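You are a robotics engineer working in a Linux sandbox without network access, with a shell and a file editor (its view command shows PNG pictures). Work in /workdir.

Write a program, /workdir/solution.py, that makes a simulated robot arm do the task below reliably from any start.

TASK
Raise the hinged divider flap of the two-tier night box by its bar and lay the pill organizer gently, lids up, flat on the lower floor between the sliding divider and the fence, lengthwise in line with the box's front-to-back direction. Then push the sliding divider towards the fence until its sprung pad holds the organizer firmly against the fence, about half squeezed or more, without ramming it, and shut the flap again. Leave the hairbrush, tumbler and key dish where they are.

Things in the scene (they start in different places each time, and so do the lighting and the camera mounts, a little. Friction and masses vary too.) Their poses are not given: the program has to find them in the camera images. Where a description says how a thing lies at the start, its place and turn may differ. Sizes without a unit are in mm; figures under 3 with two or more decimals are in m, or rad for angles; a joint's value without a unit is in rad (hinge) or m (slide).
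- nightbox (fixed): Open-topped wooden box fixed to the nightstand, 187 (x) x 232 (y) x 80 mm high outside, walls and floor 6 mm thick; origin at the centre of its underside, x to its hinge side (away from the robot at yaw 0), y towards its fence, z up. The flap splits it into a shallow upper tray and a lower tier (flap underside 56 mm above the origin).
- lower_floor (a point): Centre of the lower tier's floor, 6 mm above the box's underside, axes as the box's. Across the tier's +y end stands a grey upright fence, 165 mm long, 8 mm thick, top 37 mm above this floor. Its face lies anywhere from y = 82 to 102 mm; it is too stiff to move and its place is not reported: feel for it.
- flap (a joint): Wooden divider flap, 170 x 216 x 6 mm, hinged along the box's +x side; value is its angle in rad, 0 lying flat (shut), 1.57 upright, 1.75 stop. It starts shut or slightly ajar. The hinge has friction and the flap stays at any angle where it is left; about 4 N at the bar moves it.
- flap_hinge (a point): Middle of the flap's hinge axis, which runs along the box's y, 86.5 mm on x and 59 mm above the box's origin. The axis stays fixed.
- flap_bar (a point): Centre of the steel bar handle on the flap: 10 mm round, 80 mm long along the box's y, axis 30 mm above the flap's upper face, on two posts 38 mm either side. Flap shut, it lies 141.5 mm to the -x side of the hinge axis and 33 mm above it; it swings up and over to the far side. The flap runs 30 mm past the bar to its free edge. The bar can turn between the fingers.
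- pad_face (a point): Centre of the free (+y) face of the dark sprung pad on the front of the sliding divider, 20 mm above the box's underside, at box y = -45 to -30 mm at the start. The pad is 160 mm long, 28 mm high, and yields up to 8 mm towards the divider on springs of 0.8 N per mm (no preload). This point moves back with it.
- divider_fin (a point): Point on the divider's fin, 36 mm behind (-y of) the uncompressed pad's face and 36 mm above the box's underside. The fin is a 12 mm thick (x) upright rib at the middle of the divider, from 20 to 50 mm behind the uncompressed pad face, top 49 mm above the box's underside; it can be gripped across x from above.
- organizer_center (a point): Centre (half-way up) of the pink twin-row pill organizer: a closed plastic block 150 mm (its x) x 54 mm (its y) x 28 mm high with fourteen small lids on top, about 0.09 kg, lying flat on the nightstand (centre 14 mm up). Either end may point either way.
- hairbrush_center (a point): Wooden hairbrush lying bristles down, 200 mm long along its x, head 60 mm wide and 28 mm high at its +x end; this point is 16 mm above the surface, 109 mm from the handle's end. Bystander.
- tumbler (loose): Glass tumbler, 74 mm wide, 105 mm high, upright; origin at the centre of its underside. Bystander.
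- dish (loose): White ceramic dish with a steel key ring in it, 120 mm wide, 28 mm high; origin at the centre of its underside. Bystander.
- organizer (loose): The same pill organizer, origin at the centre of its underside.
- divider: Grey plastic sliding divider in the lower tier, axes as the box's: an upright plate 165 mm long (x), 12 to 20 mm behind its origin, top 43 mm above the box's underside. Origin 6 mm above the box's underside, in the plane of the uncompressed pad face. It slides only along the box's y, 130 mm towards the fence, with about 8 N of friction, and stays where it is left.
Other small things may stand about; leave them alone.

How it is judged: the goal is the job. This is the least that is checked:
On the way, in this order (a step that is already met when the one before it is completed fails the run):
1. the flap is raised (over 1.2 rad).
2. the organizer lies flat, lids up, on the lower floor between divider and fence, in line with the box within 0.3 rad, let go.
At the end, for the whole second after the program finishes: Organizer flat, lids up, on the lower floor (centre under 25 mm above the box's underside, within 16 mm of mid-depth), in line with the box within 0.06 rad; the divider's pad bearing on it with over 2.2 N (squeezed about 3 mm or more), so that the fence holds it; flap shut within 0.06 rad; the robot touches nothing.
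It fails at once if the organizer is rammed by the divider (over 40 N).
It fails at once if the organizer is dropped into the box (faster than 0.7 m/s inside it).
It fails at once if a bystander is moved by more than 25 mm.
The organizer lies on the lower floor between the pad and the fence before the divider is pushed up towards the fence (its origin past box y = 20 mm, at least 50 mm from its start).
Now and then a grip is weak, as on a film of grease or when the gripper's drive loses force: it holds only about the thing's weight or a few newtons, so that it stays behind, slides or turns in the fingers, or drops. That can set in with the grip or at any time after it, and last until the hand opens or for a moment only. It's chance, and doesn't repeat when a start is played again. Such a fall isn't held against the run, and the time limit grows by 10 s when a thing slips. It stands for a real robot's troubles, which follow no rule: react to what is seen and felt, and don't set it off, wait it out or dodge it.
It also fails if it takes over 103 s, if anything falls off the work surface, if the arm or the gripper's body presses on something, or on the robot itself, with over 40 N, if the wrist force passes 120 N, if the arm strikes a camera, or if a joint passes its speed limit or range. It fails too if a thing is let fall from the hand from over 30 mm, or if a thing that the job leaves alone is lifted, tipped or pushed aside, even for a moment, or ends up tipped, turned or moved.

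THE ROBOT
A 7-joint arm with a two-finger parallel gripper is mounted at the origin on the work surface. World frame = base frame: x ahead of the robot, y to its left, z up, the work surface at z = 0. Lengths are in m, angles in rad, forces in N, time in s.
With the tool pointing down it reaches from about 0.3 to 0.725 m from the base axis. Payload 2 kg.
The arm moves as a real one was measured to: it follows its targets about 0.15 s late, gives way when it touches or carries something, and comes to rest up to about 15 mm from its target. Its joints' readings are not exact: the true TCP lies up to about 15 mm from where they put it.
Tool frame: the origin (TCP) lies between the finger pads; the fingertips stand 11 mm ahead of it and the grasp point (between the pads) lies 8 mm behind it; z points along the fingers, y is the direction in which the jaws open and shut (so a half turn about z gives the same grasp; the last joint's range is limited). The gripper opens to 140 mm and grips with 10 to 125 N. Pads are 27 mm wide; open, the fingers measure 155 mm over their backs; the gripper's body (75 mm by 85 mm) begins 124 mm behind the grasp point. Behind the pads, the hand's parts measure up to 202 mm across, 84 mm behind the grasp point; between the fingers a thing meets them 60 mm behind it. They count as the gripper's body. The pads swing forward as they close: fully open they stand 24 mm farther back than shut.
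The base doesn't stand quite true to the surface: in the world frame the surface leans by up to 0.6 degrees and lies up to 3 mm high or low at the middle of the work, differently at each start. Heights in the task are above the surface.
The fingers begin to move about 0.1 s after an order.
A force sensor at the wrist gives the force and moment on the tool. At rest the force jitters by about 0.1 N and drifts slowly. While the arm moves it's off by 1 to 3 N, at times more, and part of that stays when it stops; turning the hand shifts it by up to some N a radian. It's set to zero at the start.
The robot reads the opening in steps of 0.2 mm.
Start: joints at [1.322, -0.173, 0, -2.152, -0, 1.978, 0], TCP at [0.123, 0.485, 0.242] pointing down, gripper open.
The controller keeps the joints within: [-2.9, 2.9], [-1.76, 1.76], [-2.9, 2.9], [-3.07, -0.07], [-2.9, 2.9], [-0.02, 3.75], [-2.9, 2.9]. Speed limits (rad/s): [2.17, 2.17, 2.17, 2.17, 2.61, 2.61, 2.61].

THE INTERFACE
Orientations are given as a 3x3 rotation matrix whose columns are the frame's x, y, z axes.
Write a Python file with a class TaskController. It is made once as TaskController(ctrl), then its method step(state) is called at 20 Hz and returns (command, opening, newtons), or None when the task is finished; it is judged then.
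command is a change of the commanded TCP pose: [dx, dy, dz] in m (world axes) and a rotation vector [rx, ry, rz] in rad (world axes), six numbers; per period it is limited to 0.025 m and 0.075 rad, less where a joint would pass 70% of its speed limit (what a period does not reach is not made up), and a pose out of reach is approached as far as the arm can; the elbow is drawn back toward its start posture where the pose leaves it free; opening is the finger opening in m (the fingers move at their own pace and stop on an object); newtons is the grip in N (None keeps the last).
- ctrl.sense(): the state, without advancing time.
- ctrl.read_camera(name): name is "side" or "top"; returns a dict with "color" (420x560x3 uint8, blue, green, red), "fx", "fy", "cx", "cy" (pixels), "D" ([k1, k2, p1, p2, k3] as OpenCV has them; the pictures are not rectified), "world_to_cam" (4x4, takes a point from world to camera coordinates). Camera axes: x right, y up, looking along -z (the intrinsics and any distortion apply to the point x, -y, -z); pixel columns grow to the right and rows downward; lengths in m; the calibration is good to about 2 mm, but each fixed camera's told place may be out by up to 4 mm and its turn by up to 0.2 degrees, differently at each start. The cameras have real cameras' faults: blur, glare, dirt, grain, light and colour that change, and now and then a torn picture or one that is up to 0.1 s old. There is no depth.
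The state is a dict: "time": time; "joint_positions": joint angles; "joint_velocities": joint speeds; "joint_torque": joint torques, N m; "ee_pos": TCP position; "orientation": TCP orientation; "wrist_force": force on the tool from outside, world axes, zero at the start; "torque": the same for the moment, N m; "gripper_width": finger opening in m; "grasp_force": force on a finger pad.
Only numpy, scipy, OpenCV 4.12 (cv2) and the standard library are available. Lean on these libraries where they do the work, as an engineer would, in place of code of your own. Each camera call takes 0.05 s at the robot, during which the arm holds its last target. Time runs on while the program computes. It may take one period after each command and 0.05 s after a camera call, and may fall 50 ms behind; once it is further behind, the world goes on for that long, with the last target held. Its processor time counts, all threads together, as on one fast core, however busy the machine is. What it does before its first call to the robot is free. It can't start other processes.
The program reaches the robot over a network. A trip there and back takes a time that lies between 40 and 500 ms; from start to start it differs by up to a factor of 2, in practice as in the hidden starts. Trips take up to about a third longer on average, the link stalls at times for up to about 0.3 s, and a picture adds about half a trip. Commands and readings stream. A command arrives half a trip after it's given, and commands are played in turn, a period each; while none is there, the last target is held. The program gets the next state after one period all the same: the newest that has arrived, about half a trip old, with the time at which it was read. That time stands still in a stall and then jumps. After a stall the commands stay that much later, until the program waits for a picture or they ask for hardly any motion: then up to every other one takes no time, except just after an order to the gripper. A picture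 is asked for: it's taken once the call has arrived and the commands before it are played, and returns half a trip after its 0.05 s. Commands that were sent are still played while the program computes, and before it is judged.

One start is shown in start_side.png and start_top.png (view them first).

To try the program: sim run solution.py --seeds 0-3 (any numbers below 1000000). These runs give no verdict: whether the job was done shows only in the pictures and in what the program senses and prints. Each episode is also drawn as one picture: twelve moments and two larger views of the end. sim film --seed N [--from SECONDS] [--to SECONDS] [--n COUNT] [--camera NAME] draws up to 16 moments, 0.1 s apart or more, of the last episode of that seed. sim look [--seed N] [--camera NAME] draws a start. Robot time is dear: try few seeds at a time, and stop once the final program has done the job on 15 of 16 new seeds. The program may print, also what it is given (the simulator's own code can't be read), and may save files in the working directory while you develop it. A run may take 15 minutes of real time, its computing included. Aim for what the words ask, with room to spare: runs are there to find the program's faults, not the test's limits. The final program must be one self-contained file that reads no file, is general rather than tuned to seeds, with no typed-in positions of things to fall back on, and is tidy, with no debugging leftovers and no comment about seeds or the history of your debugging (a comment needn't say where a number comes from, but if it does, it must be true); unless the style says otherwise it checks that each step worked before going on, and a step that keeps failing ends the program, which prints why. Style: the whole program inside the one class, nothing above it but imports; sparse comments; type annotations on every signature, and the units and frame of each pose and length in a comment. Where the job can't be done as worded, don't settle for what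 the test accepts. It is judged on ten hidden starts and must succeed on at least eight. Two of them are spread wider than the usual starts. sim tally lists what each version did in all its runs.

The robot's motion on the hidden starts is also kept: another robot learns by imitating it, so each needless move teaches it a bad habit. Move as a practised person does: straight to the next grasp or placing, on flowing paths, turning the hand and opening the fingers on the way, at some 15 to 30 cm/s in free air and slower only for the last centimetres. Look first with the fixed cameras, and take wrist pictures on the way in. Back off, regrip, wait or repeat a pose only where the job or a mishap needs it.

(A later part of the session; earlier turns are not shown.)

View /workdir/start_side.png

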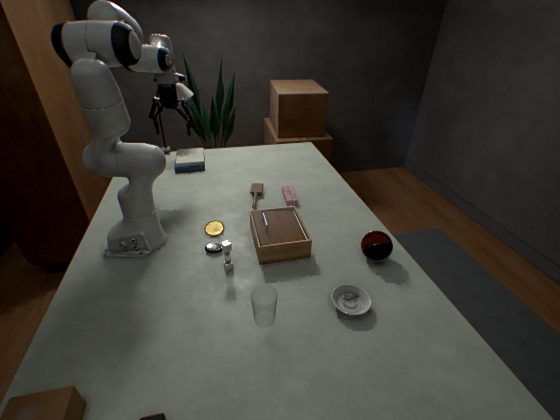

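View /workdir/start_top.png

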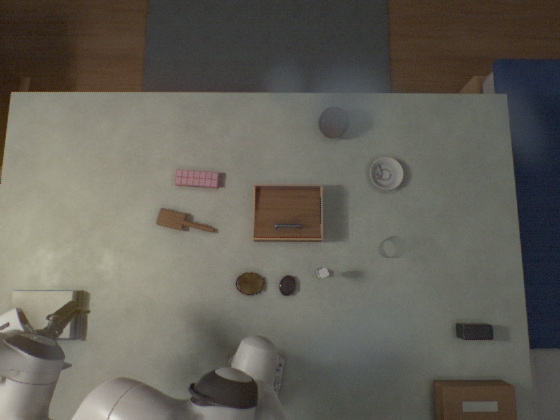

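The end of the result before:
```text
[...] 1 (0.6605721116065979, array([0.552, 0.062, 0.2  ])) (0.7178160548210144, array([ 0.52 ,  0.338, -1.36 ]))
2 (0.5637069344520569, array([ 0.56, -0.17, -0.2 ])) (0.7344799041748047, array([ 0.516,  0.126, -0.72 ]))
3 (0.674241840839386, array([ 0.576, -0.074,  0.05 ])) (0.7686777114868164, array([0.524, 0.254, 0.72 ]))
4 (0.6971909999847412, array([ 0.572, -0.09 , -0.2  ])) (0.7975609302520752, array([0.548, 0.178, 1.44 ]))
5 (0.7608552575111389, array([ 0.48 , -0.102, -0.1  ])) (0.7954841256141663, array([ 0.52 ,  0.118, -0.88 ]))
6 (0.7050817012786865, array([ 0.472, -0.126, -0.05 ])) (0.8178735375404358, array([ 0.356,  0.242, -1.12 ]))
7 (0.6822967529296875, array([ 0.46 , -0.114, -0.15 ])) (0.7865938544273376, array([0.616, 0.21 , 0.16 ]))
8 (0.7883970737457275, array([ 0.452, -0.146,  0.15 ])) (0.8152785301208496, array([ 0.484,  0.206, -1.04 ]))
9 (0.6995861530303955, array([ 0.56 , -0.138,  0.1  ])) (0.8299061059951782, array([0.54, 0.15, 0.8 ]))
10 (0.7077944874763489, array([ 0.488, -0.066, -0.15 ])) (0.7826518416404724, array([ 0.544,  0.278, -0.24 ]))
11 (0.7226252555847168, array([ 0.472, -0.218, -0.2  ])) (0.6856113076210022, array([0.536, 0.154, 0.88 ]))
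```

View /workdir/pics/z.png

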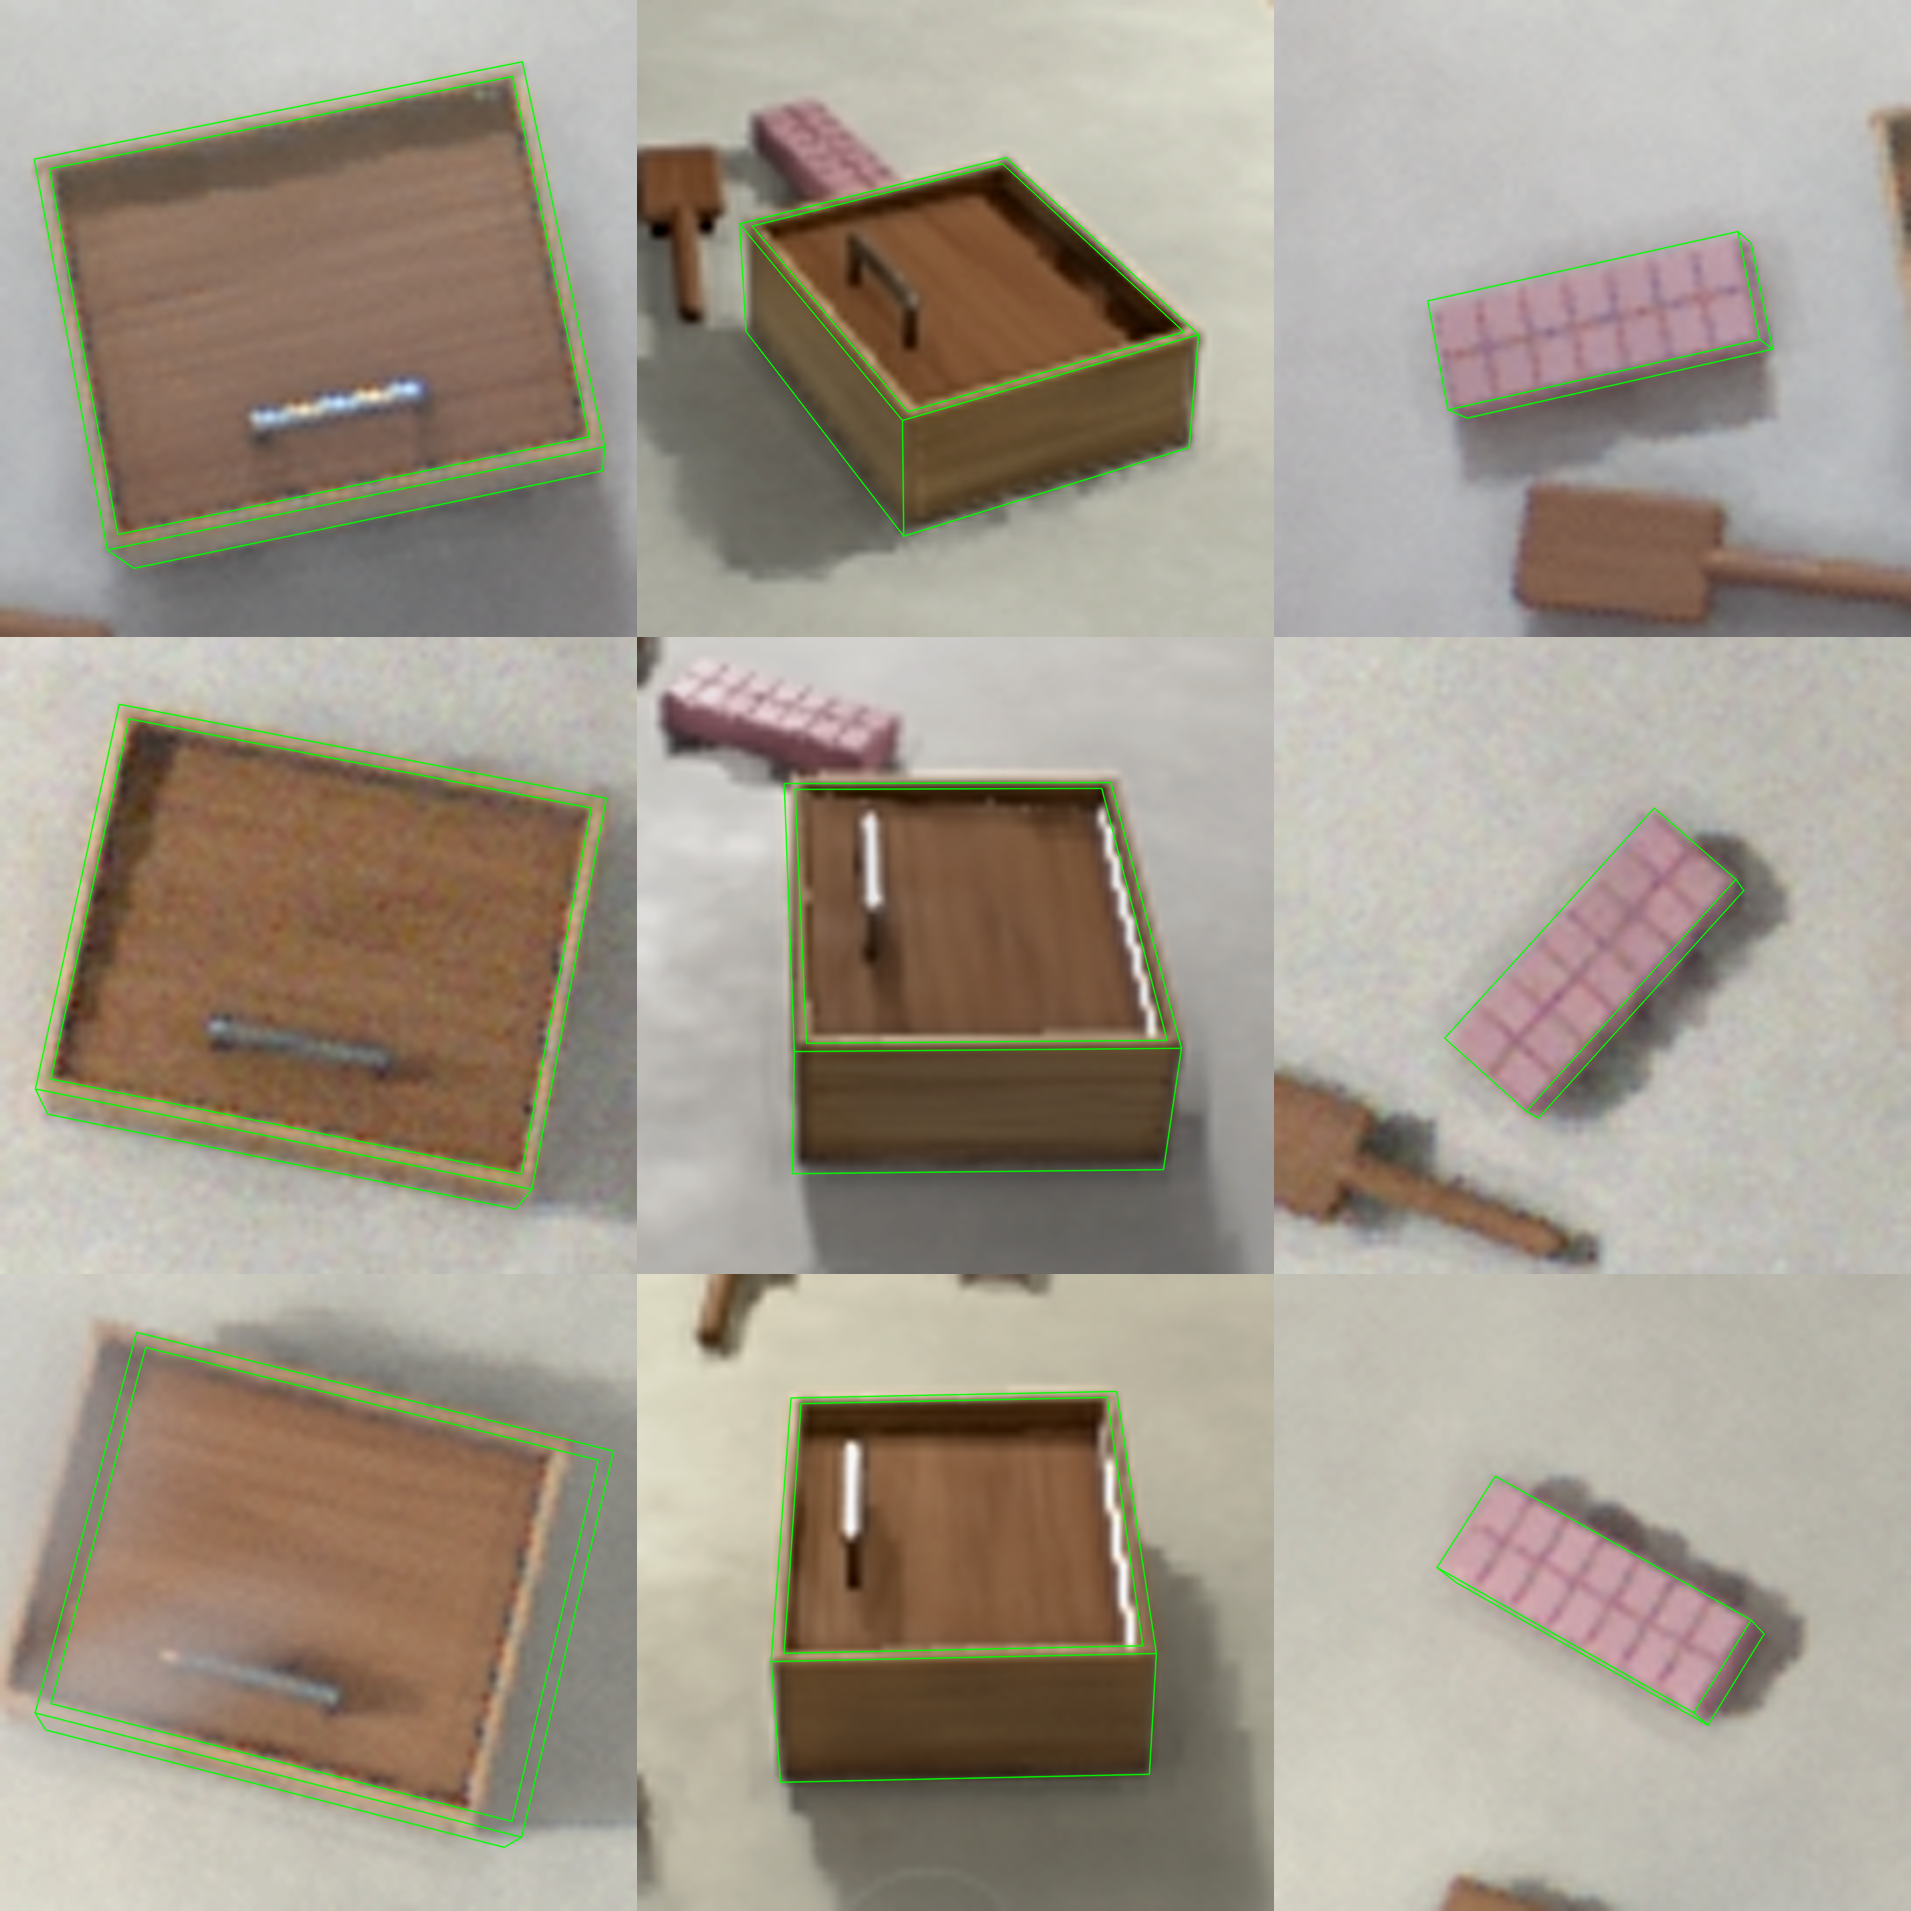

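```bash
cd /workdir; cat > probe1.py <<'E'
import numpy as np, pickle
from scipy.spatial.transform import Rotation as Ro
class TaskController:
    def __init__(s, ctrl):
        s.c=ctrl; s.g=s.run(); s.log=[]; s.pics=[]; s.w=.14; s.tag=''
    def step(s, st):
        s.st=st
        if not s.log:
            s.p=st['ee_pos'].copy(); s.yaw=1.322
        d=next(s.g,None)
        if d is None:
            pickle.dump((s.log,s.pics),open('data/probe1.pkl','wb')); return None
        s.p=s.p+d[:3]; s.yaw+=d[5]
        s.log.append(dict(st,cmd=s.p.copy(),yaw=s.yaw,w=s.w,tag=s.tag))
        return d,s.w,40
    def mv(s,p,yaw,T,hold=0,lin=False):
        n=int(T*20); t=np.linspace(0,1,n+1); u=t if lin else t*t*(3-2*t)
        D=np.r_[np.array(p)-s.p,0,0,yaw-s.yaw]
        for k in np.diff(u): yield D*k
        for k in range(int(hold*20)): yield np.zeros(6)
    def pic(s):
        s.pics.append(dict(top=s.c.read_camera('top'),side=s.c.read_camera('side'),st=s.c.sense()))
    def run(s):
        a=-.2; R=Ro.from_rotvec([0,0,a]).as_matrix(); B=lambda *p:R@np.array(p)+[.551,-.143,0]
        s.pic(); s.w=.05; Y=a+np.pi/2
        s.tag='a'; yield from s.mv([.42,.2,.2],Y,2,1); s.pic()
        s.tag='b'; yield from s.mv(B(-.055,0,.14),Y,1.8,1); s.pic()
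        s.tag='x'; yield from s.mv(B(-.035,0,.14),Y,1.5,.5,1)
        s.tag='y'; yield from s.mv(B(-.035,.02,.14),Y,1.5,.5,1)
        s.w=0
        s.tag='c'; yield from s.mv(B(0,0,.10),Y,.8,.5); s.pic()
        s.tag='z'; f0=s.st['wrist_force'][2]
        while s.st['wrist_force'][2]-f0<14 and s.p[2]>.03: yield np.array([0,0,-.0006,0,0,0])
        yield from s.mv(s.p,Y,.5); s.pic()
        s.tag='up'; yield from s.mv(B(0,0,.16),Y,.8); s.w=.085
        s.tag='o'; yield from s.mv([.514,.153,.12],-.71,2,1); s.pic()
E
time sim run probe1.py --seeds 2; python3 -c "
import pickle,numpy as np,cv2,vis
from scipy.spatial.transform import Rotation as Ro
np.set_printoptions(precision=1,suppress=True,linewidth=200)
L,P=pickle.load(open('data/probe1.pkl','rb'))
for l in L[::4]:
    e=Ro.from_matrix(l['orientation']@(vis.rz(l['yaw'])@np.diag([1,-1,-1])).T).as_rotvec()
    print(l['tag'],'%.2f'%l['time'],l['cmd']*1e3,(l['ee_pos']-l['cmd'])*1e3,e*1e3,l['wrist_force'],'%.1f %.1f'%(l['gripper_width']*1e3,l['grasp_force']))
rows=[]
for p in [P[1],P[2],P[4],P[5]]:
    st=p['st'];w=st['gripper_width']/2
    E=np.array([[[x,s*w,.011],[x,s*w,-.05]] for s in(-1,1) for x in(-.0135,.0135)])@st['orientation'].T+st['ee_pos']
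    rows.append(np.vstack([vis.draw(p[c],[E],st['ee_pos']+[0,0,.07],45,6) for c in('top','side')]))
cv2.imwrite('pics/z.png',np.hstack(rows))
"
```

View /workdir/pics/z.png

```text
seed 2: ran (22.96 s)
  peaks (forces smoothed over 0.04 s; joint_speed as a share of its limit): {'wrist_N': 16.91, 'joint_speed': 0.72}
seed 2 drawn, picture: /workdir/pics/film_4_2.png
1 run
a 0.00 [123.6 484.1 240.3] [-0.5  0.5  0.1] [-3.2  0.8 -0. ] [0. 0. 0.] 140.0 0.0
a 0.59 [135.8 472.4 238.7] [-12.8  12.2   1.7] [-3.2  0.8 -2. ] [ 0.1 -0.2 -0. ] 140.0 0.0
a 0.80 [161.4 447.9 235.2] [-36.3  35.8   4.8] [ -4.    1.2 -10.5] [-1.3  0.4  0.9] 94.7 0.0
a 1.01 [196.8 414.  230.4] [-50.1  54.4   4.2] [-14.7   7.7 -26.5] [-0.6  1.   0.7] 50.1 0.0
a 1.20 [238.4 374.1 224.7] [-58.9  63.9   6.4] [-22.5  12.2 -34.1] [-1.3  0.2 -0.1] 49.9 0.0
a 1.41 [282.7 331.6 218.7] [-62.8  62.9   8.5] [-28.9  17.2 -37.8] [ 0.4 -1.6 -1.6] 49.9 0.0
a 1.58 [326.1 290.  212.8] [-68.8  65.4   9.7] [-29.2  21.  -40.6] [-0.2  1.6 -0.1] 49.9 0.0
a 1.80 [365.  252.7 207.5] [-60.5  55.6   8.4] [-22.8  22.5 -40. ] [-0.2 -0.  -0.4] 49.9 0.0
a 2.01 [395.9 223.1 203.3] [-50.4  43.3   7.9] [-12.7  21.5 -37.3] [-1.6  0.6 -1.1] 49.9 0.0
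a 2.19 [415.2 204.6 200.6] [-40.9  30.8   6.7] [ -0.   18.  -33.3] [0.2 0.6 0.3] 49.9 0.0
a 2.41 [420. 200. 200.] [-20.1   9.1   1.7] [  3.7  12.6 -25.1] [-0.2  0.2  0. ] 49.9 0.0
a 2.61 [420. 200. 200.] [-6.5 -2.7 -0.2] [ -3.8   9.2 -18.5] [ 0.5 -0.5 -0. ] 49.9 0.0
a 2.81 [420. 200. 200.] [-4.8 -3.3 -0.7] [-10.9   7.1 -13.5] [-0.1 -0.2 -0.1] 49.9 0.0
a 3.01 [420. 200. 200.] [-4.5 -3.6  0.1] [-14.8   3.5 -11.6] [-0.  -0.3 -0.2] 49.9 0.0
a 3.21 [420. 200. 200.] [-4.3 -4.3  0.2] [-15.2   3.6 -11.6] [ 0.2 -0.5 -0.1] 49.9 0.0
b 3.41 [420.2 199.2 199.9] [-4.7 -3.5  0.2] [-15.9   4.2 -11.5] [ 0.3 -0.1  0.1] 49.9 0.0
b 4.03 [424.  182.6 196.8] [-8.7 12.8  3.1] [-16.8   4.8 -11.6] [ 0.2 -0.3  0.1] 49.9 0.0
b 4.22 [432.  148.1 190.6] [-13.7  40.6   8.9] [-18.1   5.4 -12.2] [-0.4  1.2  0.1] 49.9 0.0
b 4.42 [442.9 101.4 182.2] [-17.3  62.3  13.8] [-20.4  13.2 -15.9] [-1.7  0.2 -0.1] 49.9 0.0
b 4.62 [455.3  47.8 172.5] [-20.3  73.2  14.5] [-12.8  24.1 -22.1] [-0.3 -0.8  0.8] 49.9 0.0
b 4.73 [468.1  -7.2 162.6] [-27.9 103.4  19.9] [ -5.8  26.  -24.5] [ 1.4 -0.1  1.6] 49.9 0.0
b 5.03 [479.9 -58.  153.4] [-26.6  86.6  18.4] [  5.6  22.1 -27.5] [ 0.2 -3.3 -1. ] 49.9 0.0
b 5.22 [489.5 -99.3 145.9] [-29.7 103.2  19.4] [  6.3  15.1 -20.9] [ 0.4  2.4 -0.8] 49.9 0.0
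b 5.42 [ 495.6 -125.5  141.2] [-26.6  69.1  14.1] [  0.4   8.5 -22.1] [-1.4 -0.1 -0.3] 49.9 0.0
b 5.62 [ 497.1 -132.1  140. ] [-18.3  32.6   8.3] [ -6.6   7.4 -17.3] [-0.1 -0.2  0.5] 49.9 0.0
b 5.82 [ 497.1 -132.1  140. ] [-11.3   7.2   2.3] [ -8.3  11.7 -14.8] [ 0.5 -0.8 -0.8] 49.9 0.0
b 6.03 [ 497.1 -132.1  140. ] [-7.6 -2.8 -0.8] [ -9.2  15.7 -13.5] [ 0.2 -0.5  0.1] 49.9 0.0
b 6.22 [ 497.1 -132.1  140. ] [-6.3  0.1 -0.6] [-9.5 15.3 -8.8] [0.2 0.1 0.1] 49.9 0.0
b 6.42 [ 497.1 -132.1  140. ] [-6.4 -0.8 -0.4] [-10.1  14.9 -11. ] [ 0.2 -0.5 -0.1] 49.9 0.0
x 6.62 [ 497.7 -132.2  140. ] [-7.  -0.7 -0.1] [-10.1  14.6 -11.6] [-0.2 -0.5 -0.2] 49.9 0.0
x 7.33 [ 500.4 -132.7  140. ] [-9.5 -0.2  0.2] [-10.3  13.9 -11.7] [-0.2 -0.3  0. ] 49.9 0.0
x 7.54 [ 503.  -133.3  140. ] [-11.2   0.5   0.3] [ -9.7  13.3 -11.6] [-0.2 -0.1 -0.1] 49.9 0.0
x 7.74 [ 505.6 -133.8  140. ] [-11.1   0.4   0.4] [-10.1  12.  -11.7] [-0.  -0.3 -0.4] 49.9 0.0
x 7.93 [ 508.2 -134.3  140. ] [-11.    0.3   0.1] [-10.6  11.5 -11.7] [-0.2 -0.5 -0.1] 49.9 0.0
x 8.14 [ 510.8 -134.9  140. ] [-10.5   0.1   0.1] [-11.2  10.4 -11.8] [-0.1 -0.1  0.4] 49.9 0.0
x 8.32 [ 513.4 -135.4  140. ] [-10.5   0.    0.1] [-11.6   9.3 -11.8] [-0.  -0.1 -0.1] 49.9 0.0
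x 8.54 [ 516.  -135.9  140. ] [-9.9 -0.1 -0. ] [-12.2   8.1 -11.9] [ 0.4 -0.2 -0.2] 49.9 0.0
x 8.73 [ 516.7 -136.   140. ] [-7.7 -0.6 -0.1] [-12.6   7.  -11.9] [ 0.5 -0.4 -0.7] 49.9 0.0
x 8.94 [ 516.7 -136.   140. ] [-5.1 -1.3 -0.3] [-13.2   6.1 -12. ] [ 0.3 -0.2 -0.2] 49.9 0.0
y 9.13 [ 516.8 -135.4  140. ] [-4.9 -2.1 -0.6] [-13.2   6.6 -12. ] [ 0.1 -0.1 -0.2] 49.9 0.0
y 9.34 [ 517.4 -132.8  140. ] [-5.3 -4.6 -0.6] [-13.    6.4 -12. ] [ 0.2 -0.2 -0. ] 49.9 0.0
y 9.53 [ 517.9 -130.2  140. ] [-5.4 -5.7 -0.6] [-12.6   6.4  -9.1] [ 0.1 -0.7 -0.1] 49.9 0.0
y 9.74 [ 518.4 -127.6  140. ] [-5.2 -5.2 -0.6] [-12.    6.2  -3.7] [ 0.5 -0.3 -0.1] 49.9 0.0
y 9.94 [ 518.9 -124.9  140. ] [-5.3 -6.2 -0.6] [-11.7   6.1  -0.9] [-0.1 -0.6 -0.3] 49.9 0.0
y 10.14 [ 519.5 -122.3  140. ] [-5.3 -6.6 -0.7] [-11.    6.    2.7] [ 0.2 -0.3 -0.4] 49.9 0.0
y 10.33 [ 520.  -119.7  140. ] [-5.1 -6.5 -0.7] [-10.4   5.8   7.3] [ 0.3 -0.3 -0.2] 49.9 0.0
y 10.54 [ 520.5 -117.1  140. ] [-5.  -6.5 -0.7] [-9.7  5.6 11.6] [-0.  -0.2 -0.2] 49.9 0.0
y 10.74 [ 520.7 -116.4  140. ] [-4.6 -4.5 -0.7] [-9.1  5.5 15.9] [ 0.4 -0.  -0.1] 49.9 0.0
y 10.93 [ 520.7 -116.4  140. ] [-4.  -2.1 -0.7] [-8.4  5.3 20. ] [ 0.  -0.4 -0. ] 49.9 0.0
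c 11.13 [ 521.  -116.7  139.6] [-4.2 -1.1 -0.3] [-8.3  5.3 21.2] [ 0.2 -0.4 -0.1] 49.9 0.0
c 11.32 [ 527.7 -122.6  130.7] [-11.    4.4   8.6] [-8.2  5.3 20.4] [-0.  -0.4  0.2] 49.9 0.0
c 11.54 [ 538.7 -132.2  116.3] [-22.1  13.8  22.7] [-8.   5.9 20.1] [ 0.  -0.3  0.5] 25.6 0.0
c 11.74 [ 548.2 -140.5  103.7] [-30.1  17.2  28.8] [-8.  12.4 12.3] [-0.1  0.8  1.2] 0.0 0.0
c 11.94 [ 551. -143.  100.] [-22.7   9.6  17. ] [-10.7  14.1  -0.9] [ 0.6 -0.5  0.7] 0.0 0.0
c 12.13 [ 551. -143.  100.] [-12.6   1.1   2.8] [-12.3  17.5 -10.1] [ 0.8 -0.2 -1.4] 0.0 0.0
c 12.34 [ 551. -143.  100.] [-7.2 -1.9 -2.2] [-12.1  19.4 -11.6] [ 0.6 -0.5 -0.2] 0.0 0.0
z 13.01 [ 551.  -143.    98.2] [-5.8 -1.3  0.5] [-11.   16.9 -10.7] [ 0.1 -0.3  0. ] 0.0 0.0
z 13.22 [ 551.  -143.    95.8] [-5.8 -1.3  2.9] [-10.9  16.9 -10.6] [ 0.  -0.4 -0.1] 0.0 0.0
z 13.42 [ 551.  -143.    93.4] [-6.1 -1.1  4.6] [-10.1  18.  -10.6] [-0.2 -0.6  0.2] 0.0 0.0
z 13.62 [ 551. -143.   91.] [-6.9 -0.8  4.4] [ -8.8  21.9 -10.6] [ 0.2 -0.4  0.3] 0.0 0.0
z 13.81 [ 551.  -143.    88.6] [-6.8 -0.8  4.5] [ -8.2  22.7 -10.6] [ 0.2 -0.2  0. ] 0.0 0.0
z 14.02 [ 551.  -143.    86.2] [-6.4 -0.8  4.5] [ -7.8  23.1 -10.5] [-0.1 -0.5 -0.3] 0.0 0.0
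z 14.22 [ 551.  -143.    83.8] [-6.1 -0.8  4.6] [ -7.4  23.5 -10.5] [ 0.1 -0.  -0.2] 0.0 0.0
z 14.40 [ 551.  -143.    81.4] [-5.8 -0.8  4.9] [ -7.   23.8 -10.5] [ 0.3 -0.4 -0.1] 0.0 0.0
z 14.62 [ 551. -143.   79.] [-5.5 -0.8  4.7] [ -6.6  24.2 -10.4] [0.  0.3 0.3] 0.0 0.0
z 14.82 [ 551.  -143.    76.6] [-5.2 -0.8  4.8] [ -6.2  24.5 -10.4] [-0.3 -0.2 -0.2] 0.0 0.0
z 15.01 [ 551.  -143.    74.2] [-5.3 -0.8  6.2] [ -5.7  25.2 -10.5] [-0.5 -0.1  1.6] 0.0 0.7
z 15.22 [ 551.  -143.    71.8] [-5.4 -0.8  6.4] [ -5.4  25.4 -10.5] [-0.4  0.2  1.3] -0.0 0.7
z 15.40 [ 551.  -143.    69.4] [-5.5 -0.7  6.4] [ -5.1  25.8 -10.5] [-0.3 -0.   1.9] -0.0 0.7
z 15.62 [ 551. -143.   67.] [-5.4 -0.7  8.2] [ -4.8  25.5 -10.6] [-2.2  0.6  6.2] -0.0 2.7
z 15.82 [ 551.  -143.    64.6] [-5.5 -0.7 10.5] [ -4.5  25.6 -10.7] [-1.7  0.4  7.7] -0.0 3.6
z 16.02 [ 551.  -143.    62.2] [-5.5 -0.7 12.8] [ -4.3  25.4 -10.8] [-2.1  0.2 10.2] -0.0 4.8
z 16.22 [ 551.  -143.    59.8] [-5.5 -0.7 15.1] [ -4.1  25.2 -10.9] [-2.7  0.5 12.6] -0.0 6.0
z 16.42 [ 551.  -143.    58.6] [-5.5 -0.7 16.3] [ -3.9  24.9 -11. ] [-3.1  0.6 15.1] -0.0 7.3
z 16.62 [ 551.  -143.    58.6] [-5.5 -0.6 16.2] [ -3.7  24.8 -11.1] [-3.7  0.7 16.7] -0.0 8.2
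z 16.79 [ 551.  -143.    58.6] [-5.5 -0.6 16.2] [ -3.5  24.8 -11.2] [-3.4  0.6 16.8] -0.0 8.2
up 17.46 [ 551.  -143.    74.4] [-5.5 -0.6  0.3] [ -3.2  24.7 -11.3] [-3.5  0.5 16.8] -0.0 8.2
up 17.67 [ 551.  -143.   109.3] [ -5.4  -0.7 -34.2] [ -3.3  24.1 -11.3] [-3.1  0.3  8.5] -0.0 4.2
up 17.86 [ 551.  -143.   144.2] [  0.1  -1.5 -62. ] [ -6.4  10.3 -10.5] [-1.1  0.7 -1.1] -0.0 0.0
up 18.06 [ 551. -143.  160.] [  9.2  -3.4 -39.4] [-11.9 -15.4 -10.6] [ 0.8 -0.8  1. ] -0.0 0.0
o 18.27 [ 550.  -134.7  158.9] [  7.2 -10.8  -2.4] [-12.5 -18.7  47.2] [0.1 0.1 1.8] -0.0 0.0
o 18.46 [ 547.2 -112.2  155.8] [  7.7 -31.3   4.2] [-11.9 -13.1 206.5] [ 0.  -0.3  0.3] 32.8 0.0
o 18.67 [543.  -79.1 151.4] [ 11.2 -49.9   4.6] [ -7.   -4.9 360.2] [ 0.7 -2.1  0.3] 83.6 0.0
o 18.86 [538.  -38.8 145.9] [ 13.7 -60.2   3.6] [  1.    8.4 474.7] [ 1.   0.1 -0.7] 85.0 0.0
o 18.97 [532.5   5.  140. ] [ 15.8 -83.1   6.9] [  5.9  15.4 657.6] [ 0.5  0.2 -1.1] 85.0 0.0
o 19.27 [527.   48.8 134.1] [  9.6 -71.9   8.2] [  9.2  27.5 620.1] [-0.5  1.7 -0.1] 85.0 0.0
o 19.47 [522.   89.1 128.6] [ 11.4 -95.9  10.7] [  9.6  26.6 710.6] [ 0.  -2.9  0.7] 85.0 0.0
o 19.66 [517.8 122.2 124.2] [ 10.5 -79.4   8.6] [  8.7  26.5 688.3] [ 1.   0.1 -0.9] 85.0 0.0
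o 19.85 [515.  144.7 121.1] [  7.4 -63.2   7.3] [  6.3  24.5 576.5] [-1.6 -1.4 -0.4] 85.0 0.0
o 20.07 [514. 153. 120.] [  1.7 -36.2   6. ] [  3.   20.6 362.9] [-0.5 -0.1  0.7] 85.0 0.0
o 20.27 [514. 153. 120.] [ -2.9 -13.    4.3] [  1.6  17.9 179.9] [-0.6  1.2 -0.3] 85.0 0.0
o 20.46 [514. 153. 120.] [-4.5 -4.   1.8] [ 1.6 17.9 90.2] [-0.8  0.7  0.3] 85.0 0.0
o 20.67 [514. 153. 120.] [-4.  -5.3  1.4] [ 1.4 17.7 69.4] [-0.3 -0.2  0.2] 85.0 0.0
o 20.86 [514. 153. 120.] [-3.8 -5.7  1.4] [ 0.8 17.6 67.1] [-0.8 -0.5 -0.1] 85.0 0.0
o 21.07 [514. 153. 120.] [-3.9 -5.4  1.3] [ 0.2 17.4 67.1] [-0.8 -0.   0.1] 85.0 0.0

real	0m22.092s
user	0m0.021s
sys	0m0.009s
```

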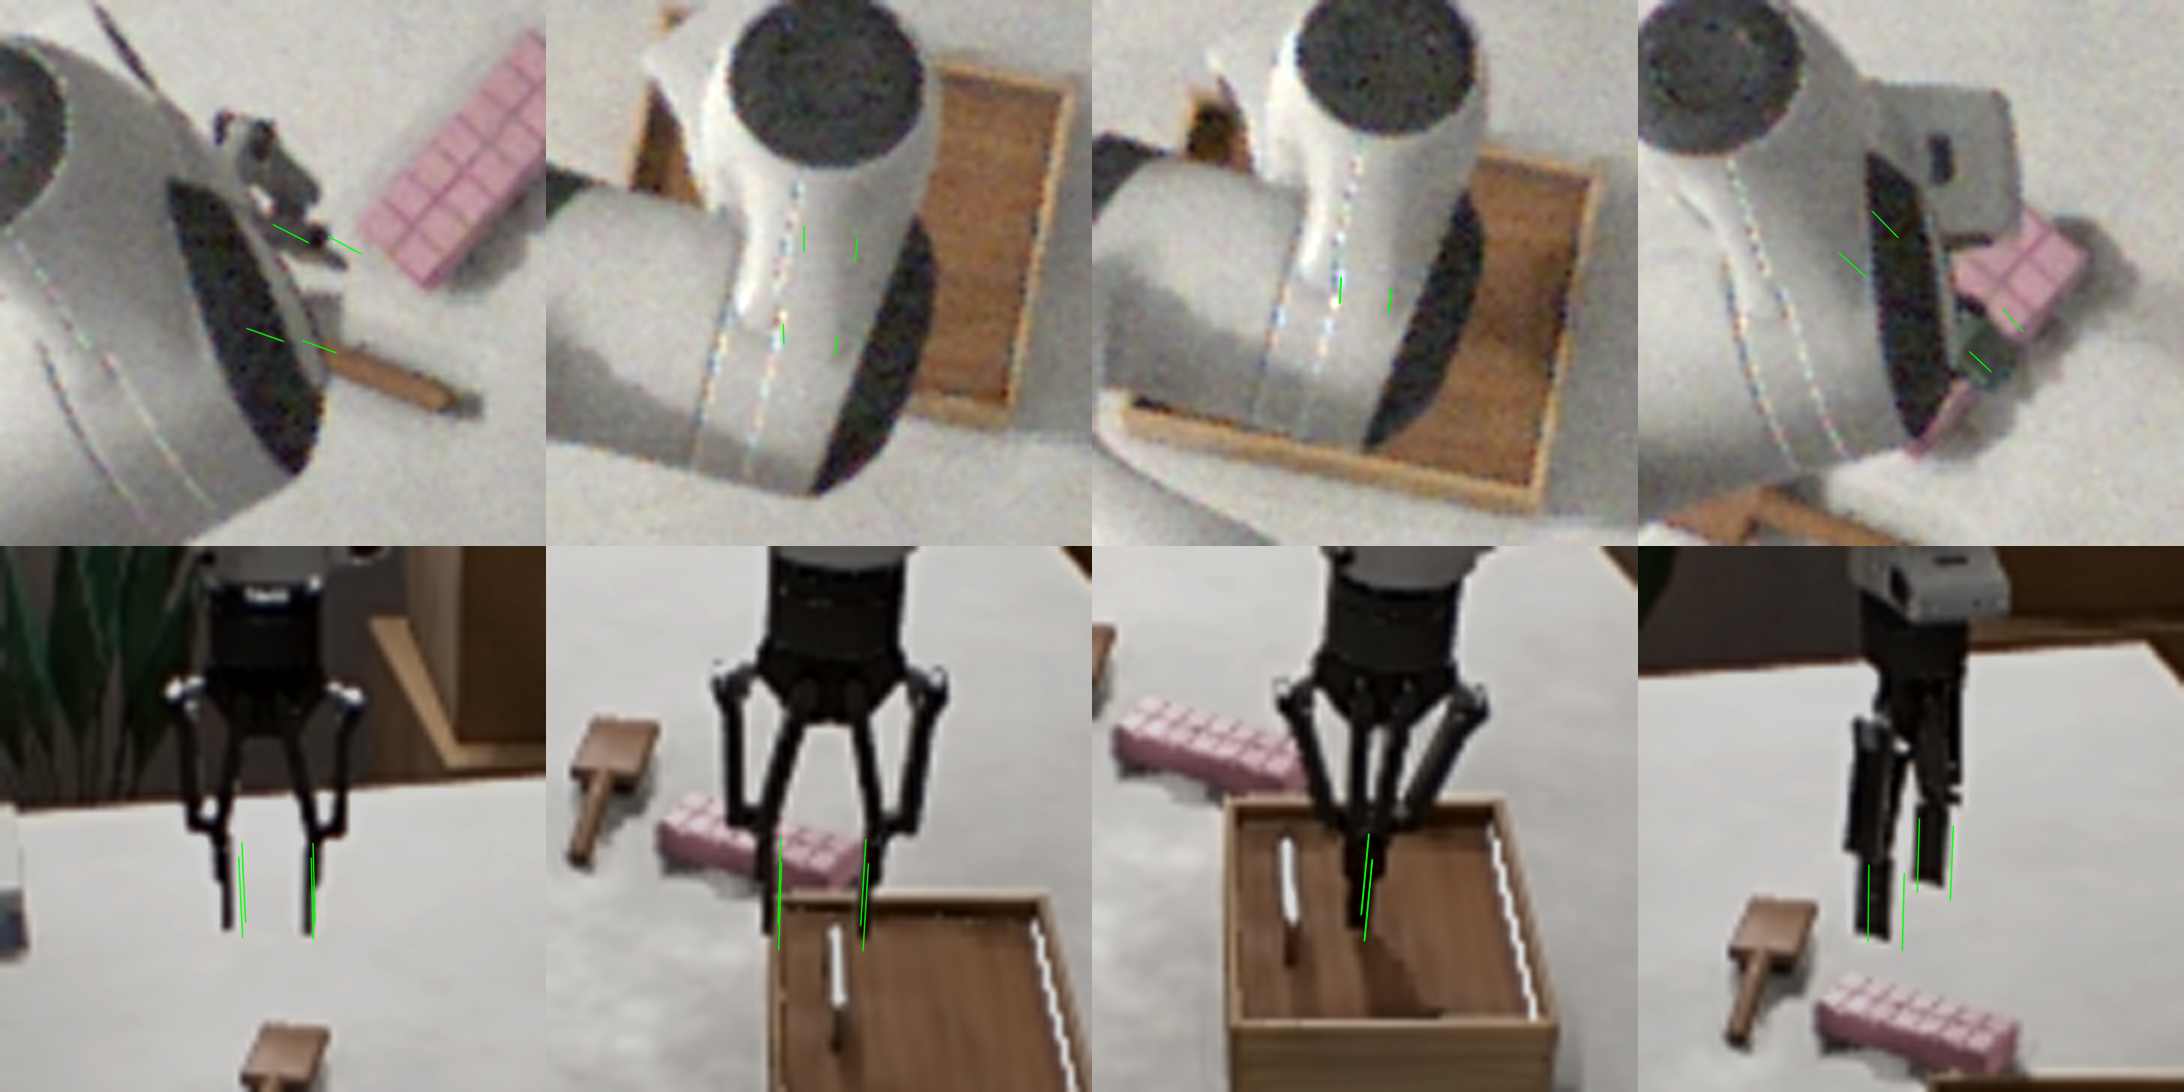

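```bash
cd /workdir; cat > fric.py <<'E'
import pickle,numpy as np,vis
from scipy.spatial.transform import Rotation as Ro
np.set_printoptions(precision=4,suppress=True,linewidth=200)
L,P=pickle.load(open('data/probe1.pkl','rb'))
DH=[(0,.333,0),(0,0,-1),(0,.316,1),(.0825,0,1),(-.0825,.384,-1),(0,0,1),(.088,0,1)]
def jac(q,pt):
    R=np.eye(3);p=np.zeros(3);J=[]
    for (a,d,al),t in zip(DH,q):
        p=p+a*R[:,0];R=R@Ro.from_euler('XZ',[al*np.pi/2,t]).as_matrix();p=p+d*R[:,2]
        J.append(np.r_[np.cross(R[:,2],pt-p),R[:,2]])
    return np.array(J).T,R.T@(pt-p)
print(jac(L[100]['joint_positions'],L[100]['ee_pos'])[1])
for l in L[::40]: print(l['tag'],l['joint_positions'])
for D in (2,3,4,5):
  A=[];b=[];s=np.zeros(7)
  for k in range(6,len(L)):
    l=L[k];c=L[k-D]
    s=np.clip(s+(l['joint_positions']-L[k-1]['joint_positions'])/.001,-1,1)
    if l['tag'] in 'o' or l['wrist_force'][2]>1.2: continue
    e=np.r_[c['cmd']-l['ee_pos'],.3*Ro.from_matrix(vis.rz(c['yaw'])@np.diag([1,-1,-1])@l['orientation'].T).as_rotvec()]
    J=jac(l['joint_positions'],l['ee_pos'])[0];J[3:]*=.3
    w=1/(1+8*np.linalg.norm(l['joint_velocities']))/(1+100*np.linalg.norm(e))
    A.append(w*np.hstack([J*s,J*l['joint_velocities']]));b.append(w*e)
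  x,r,*_=np.linalg.lstsq(np.vstack(A),np.hstack(b));print(D,x,np.sqrt(r/np.sum(np.square(b))))
E
python3 fric.py
```

```text
[0.     0.     0.3399]
a [ 1.322  -0.1691  0.0001 -2.1509 -0.      1.9785  0.    ]
a [ 0.8892 -0.3046 -0.3891 -2.365  -0.1191  2.0699 -0.7712]
b [ 0.5573 -0.2607 -0.3276 -2.3789 -0.0954  2.1028 -1.0556]
x [ 0.0729 -0.0396 -0.3285 -2.2699 -0.0329  2.2212 -1.5942]
y [-0.0869  0.0181 -0.1685 -2.2064 -0.014   2.2212 -1.6057]
c [-0.1424  0.0181 -0.078  -2.2064 -0.0097  2.2212 -1.6057]
z [-0.2048  0.1876 -0.0484 -2.1102 -0.006   2.2775 -1.6087]
z [-0.2251  0.2216 -0.0283 -2.1135 -0.006   2.3113 -1.6087]
o [-0.233   0.1054 -0.0195 -2.0531 -0.006   2.1799 -1.6087]
o [ 0.0813  0.0509  0.1851 -2.2052 -0.006   2.2379  0.7999]
2 [0.003  0.0059 0.0017 0.004  0.0139 0.0116 0.0128 0.1559 0.1833 0.1693 0.1926 0.218  0.3789 0.208 ] [0.5696]
3 [0.0031 0.0053 0.0019 0.0039 0.0142 0.0113 0.013  0.1239 0.1643 0.1349 0.1689 0.1549 0.3539 0.1732] [0.5446]
4 [0.0033 0.0048 0.0021 0.0038 0.0145 0.011  0.0132 0.0822 0.1363 0.0929 0.1357 0.0767 0.3115 0.1277] [0.5248]
5 [ 0.0032  0.0044  0.002   0.0035  0.0148  0.011   0.0134  0.0354  0.0971  0.0465  0.091  -0.0111  0.2478  0.0757] [0.5145]
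```

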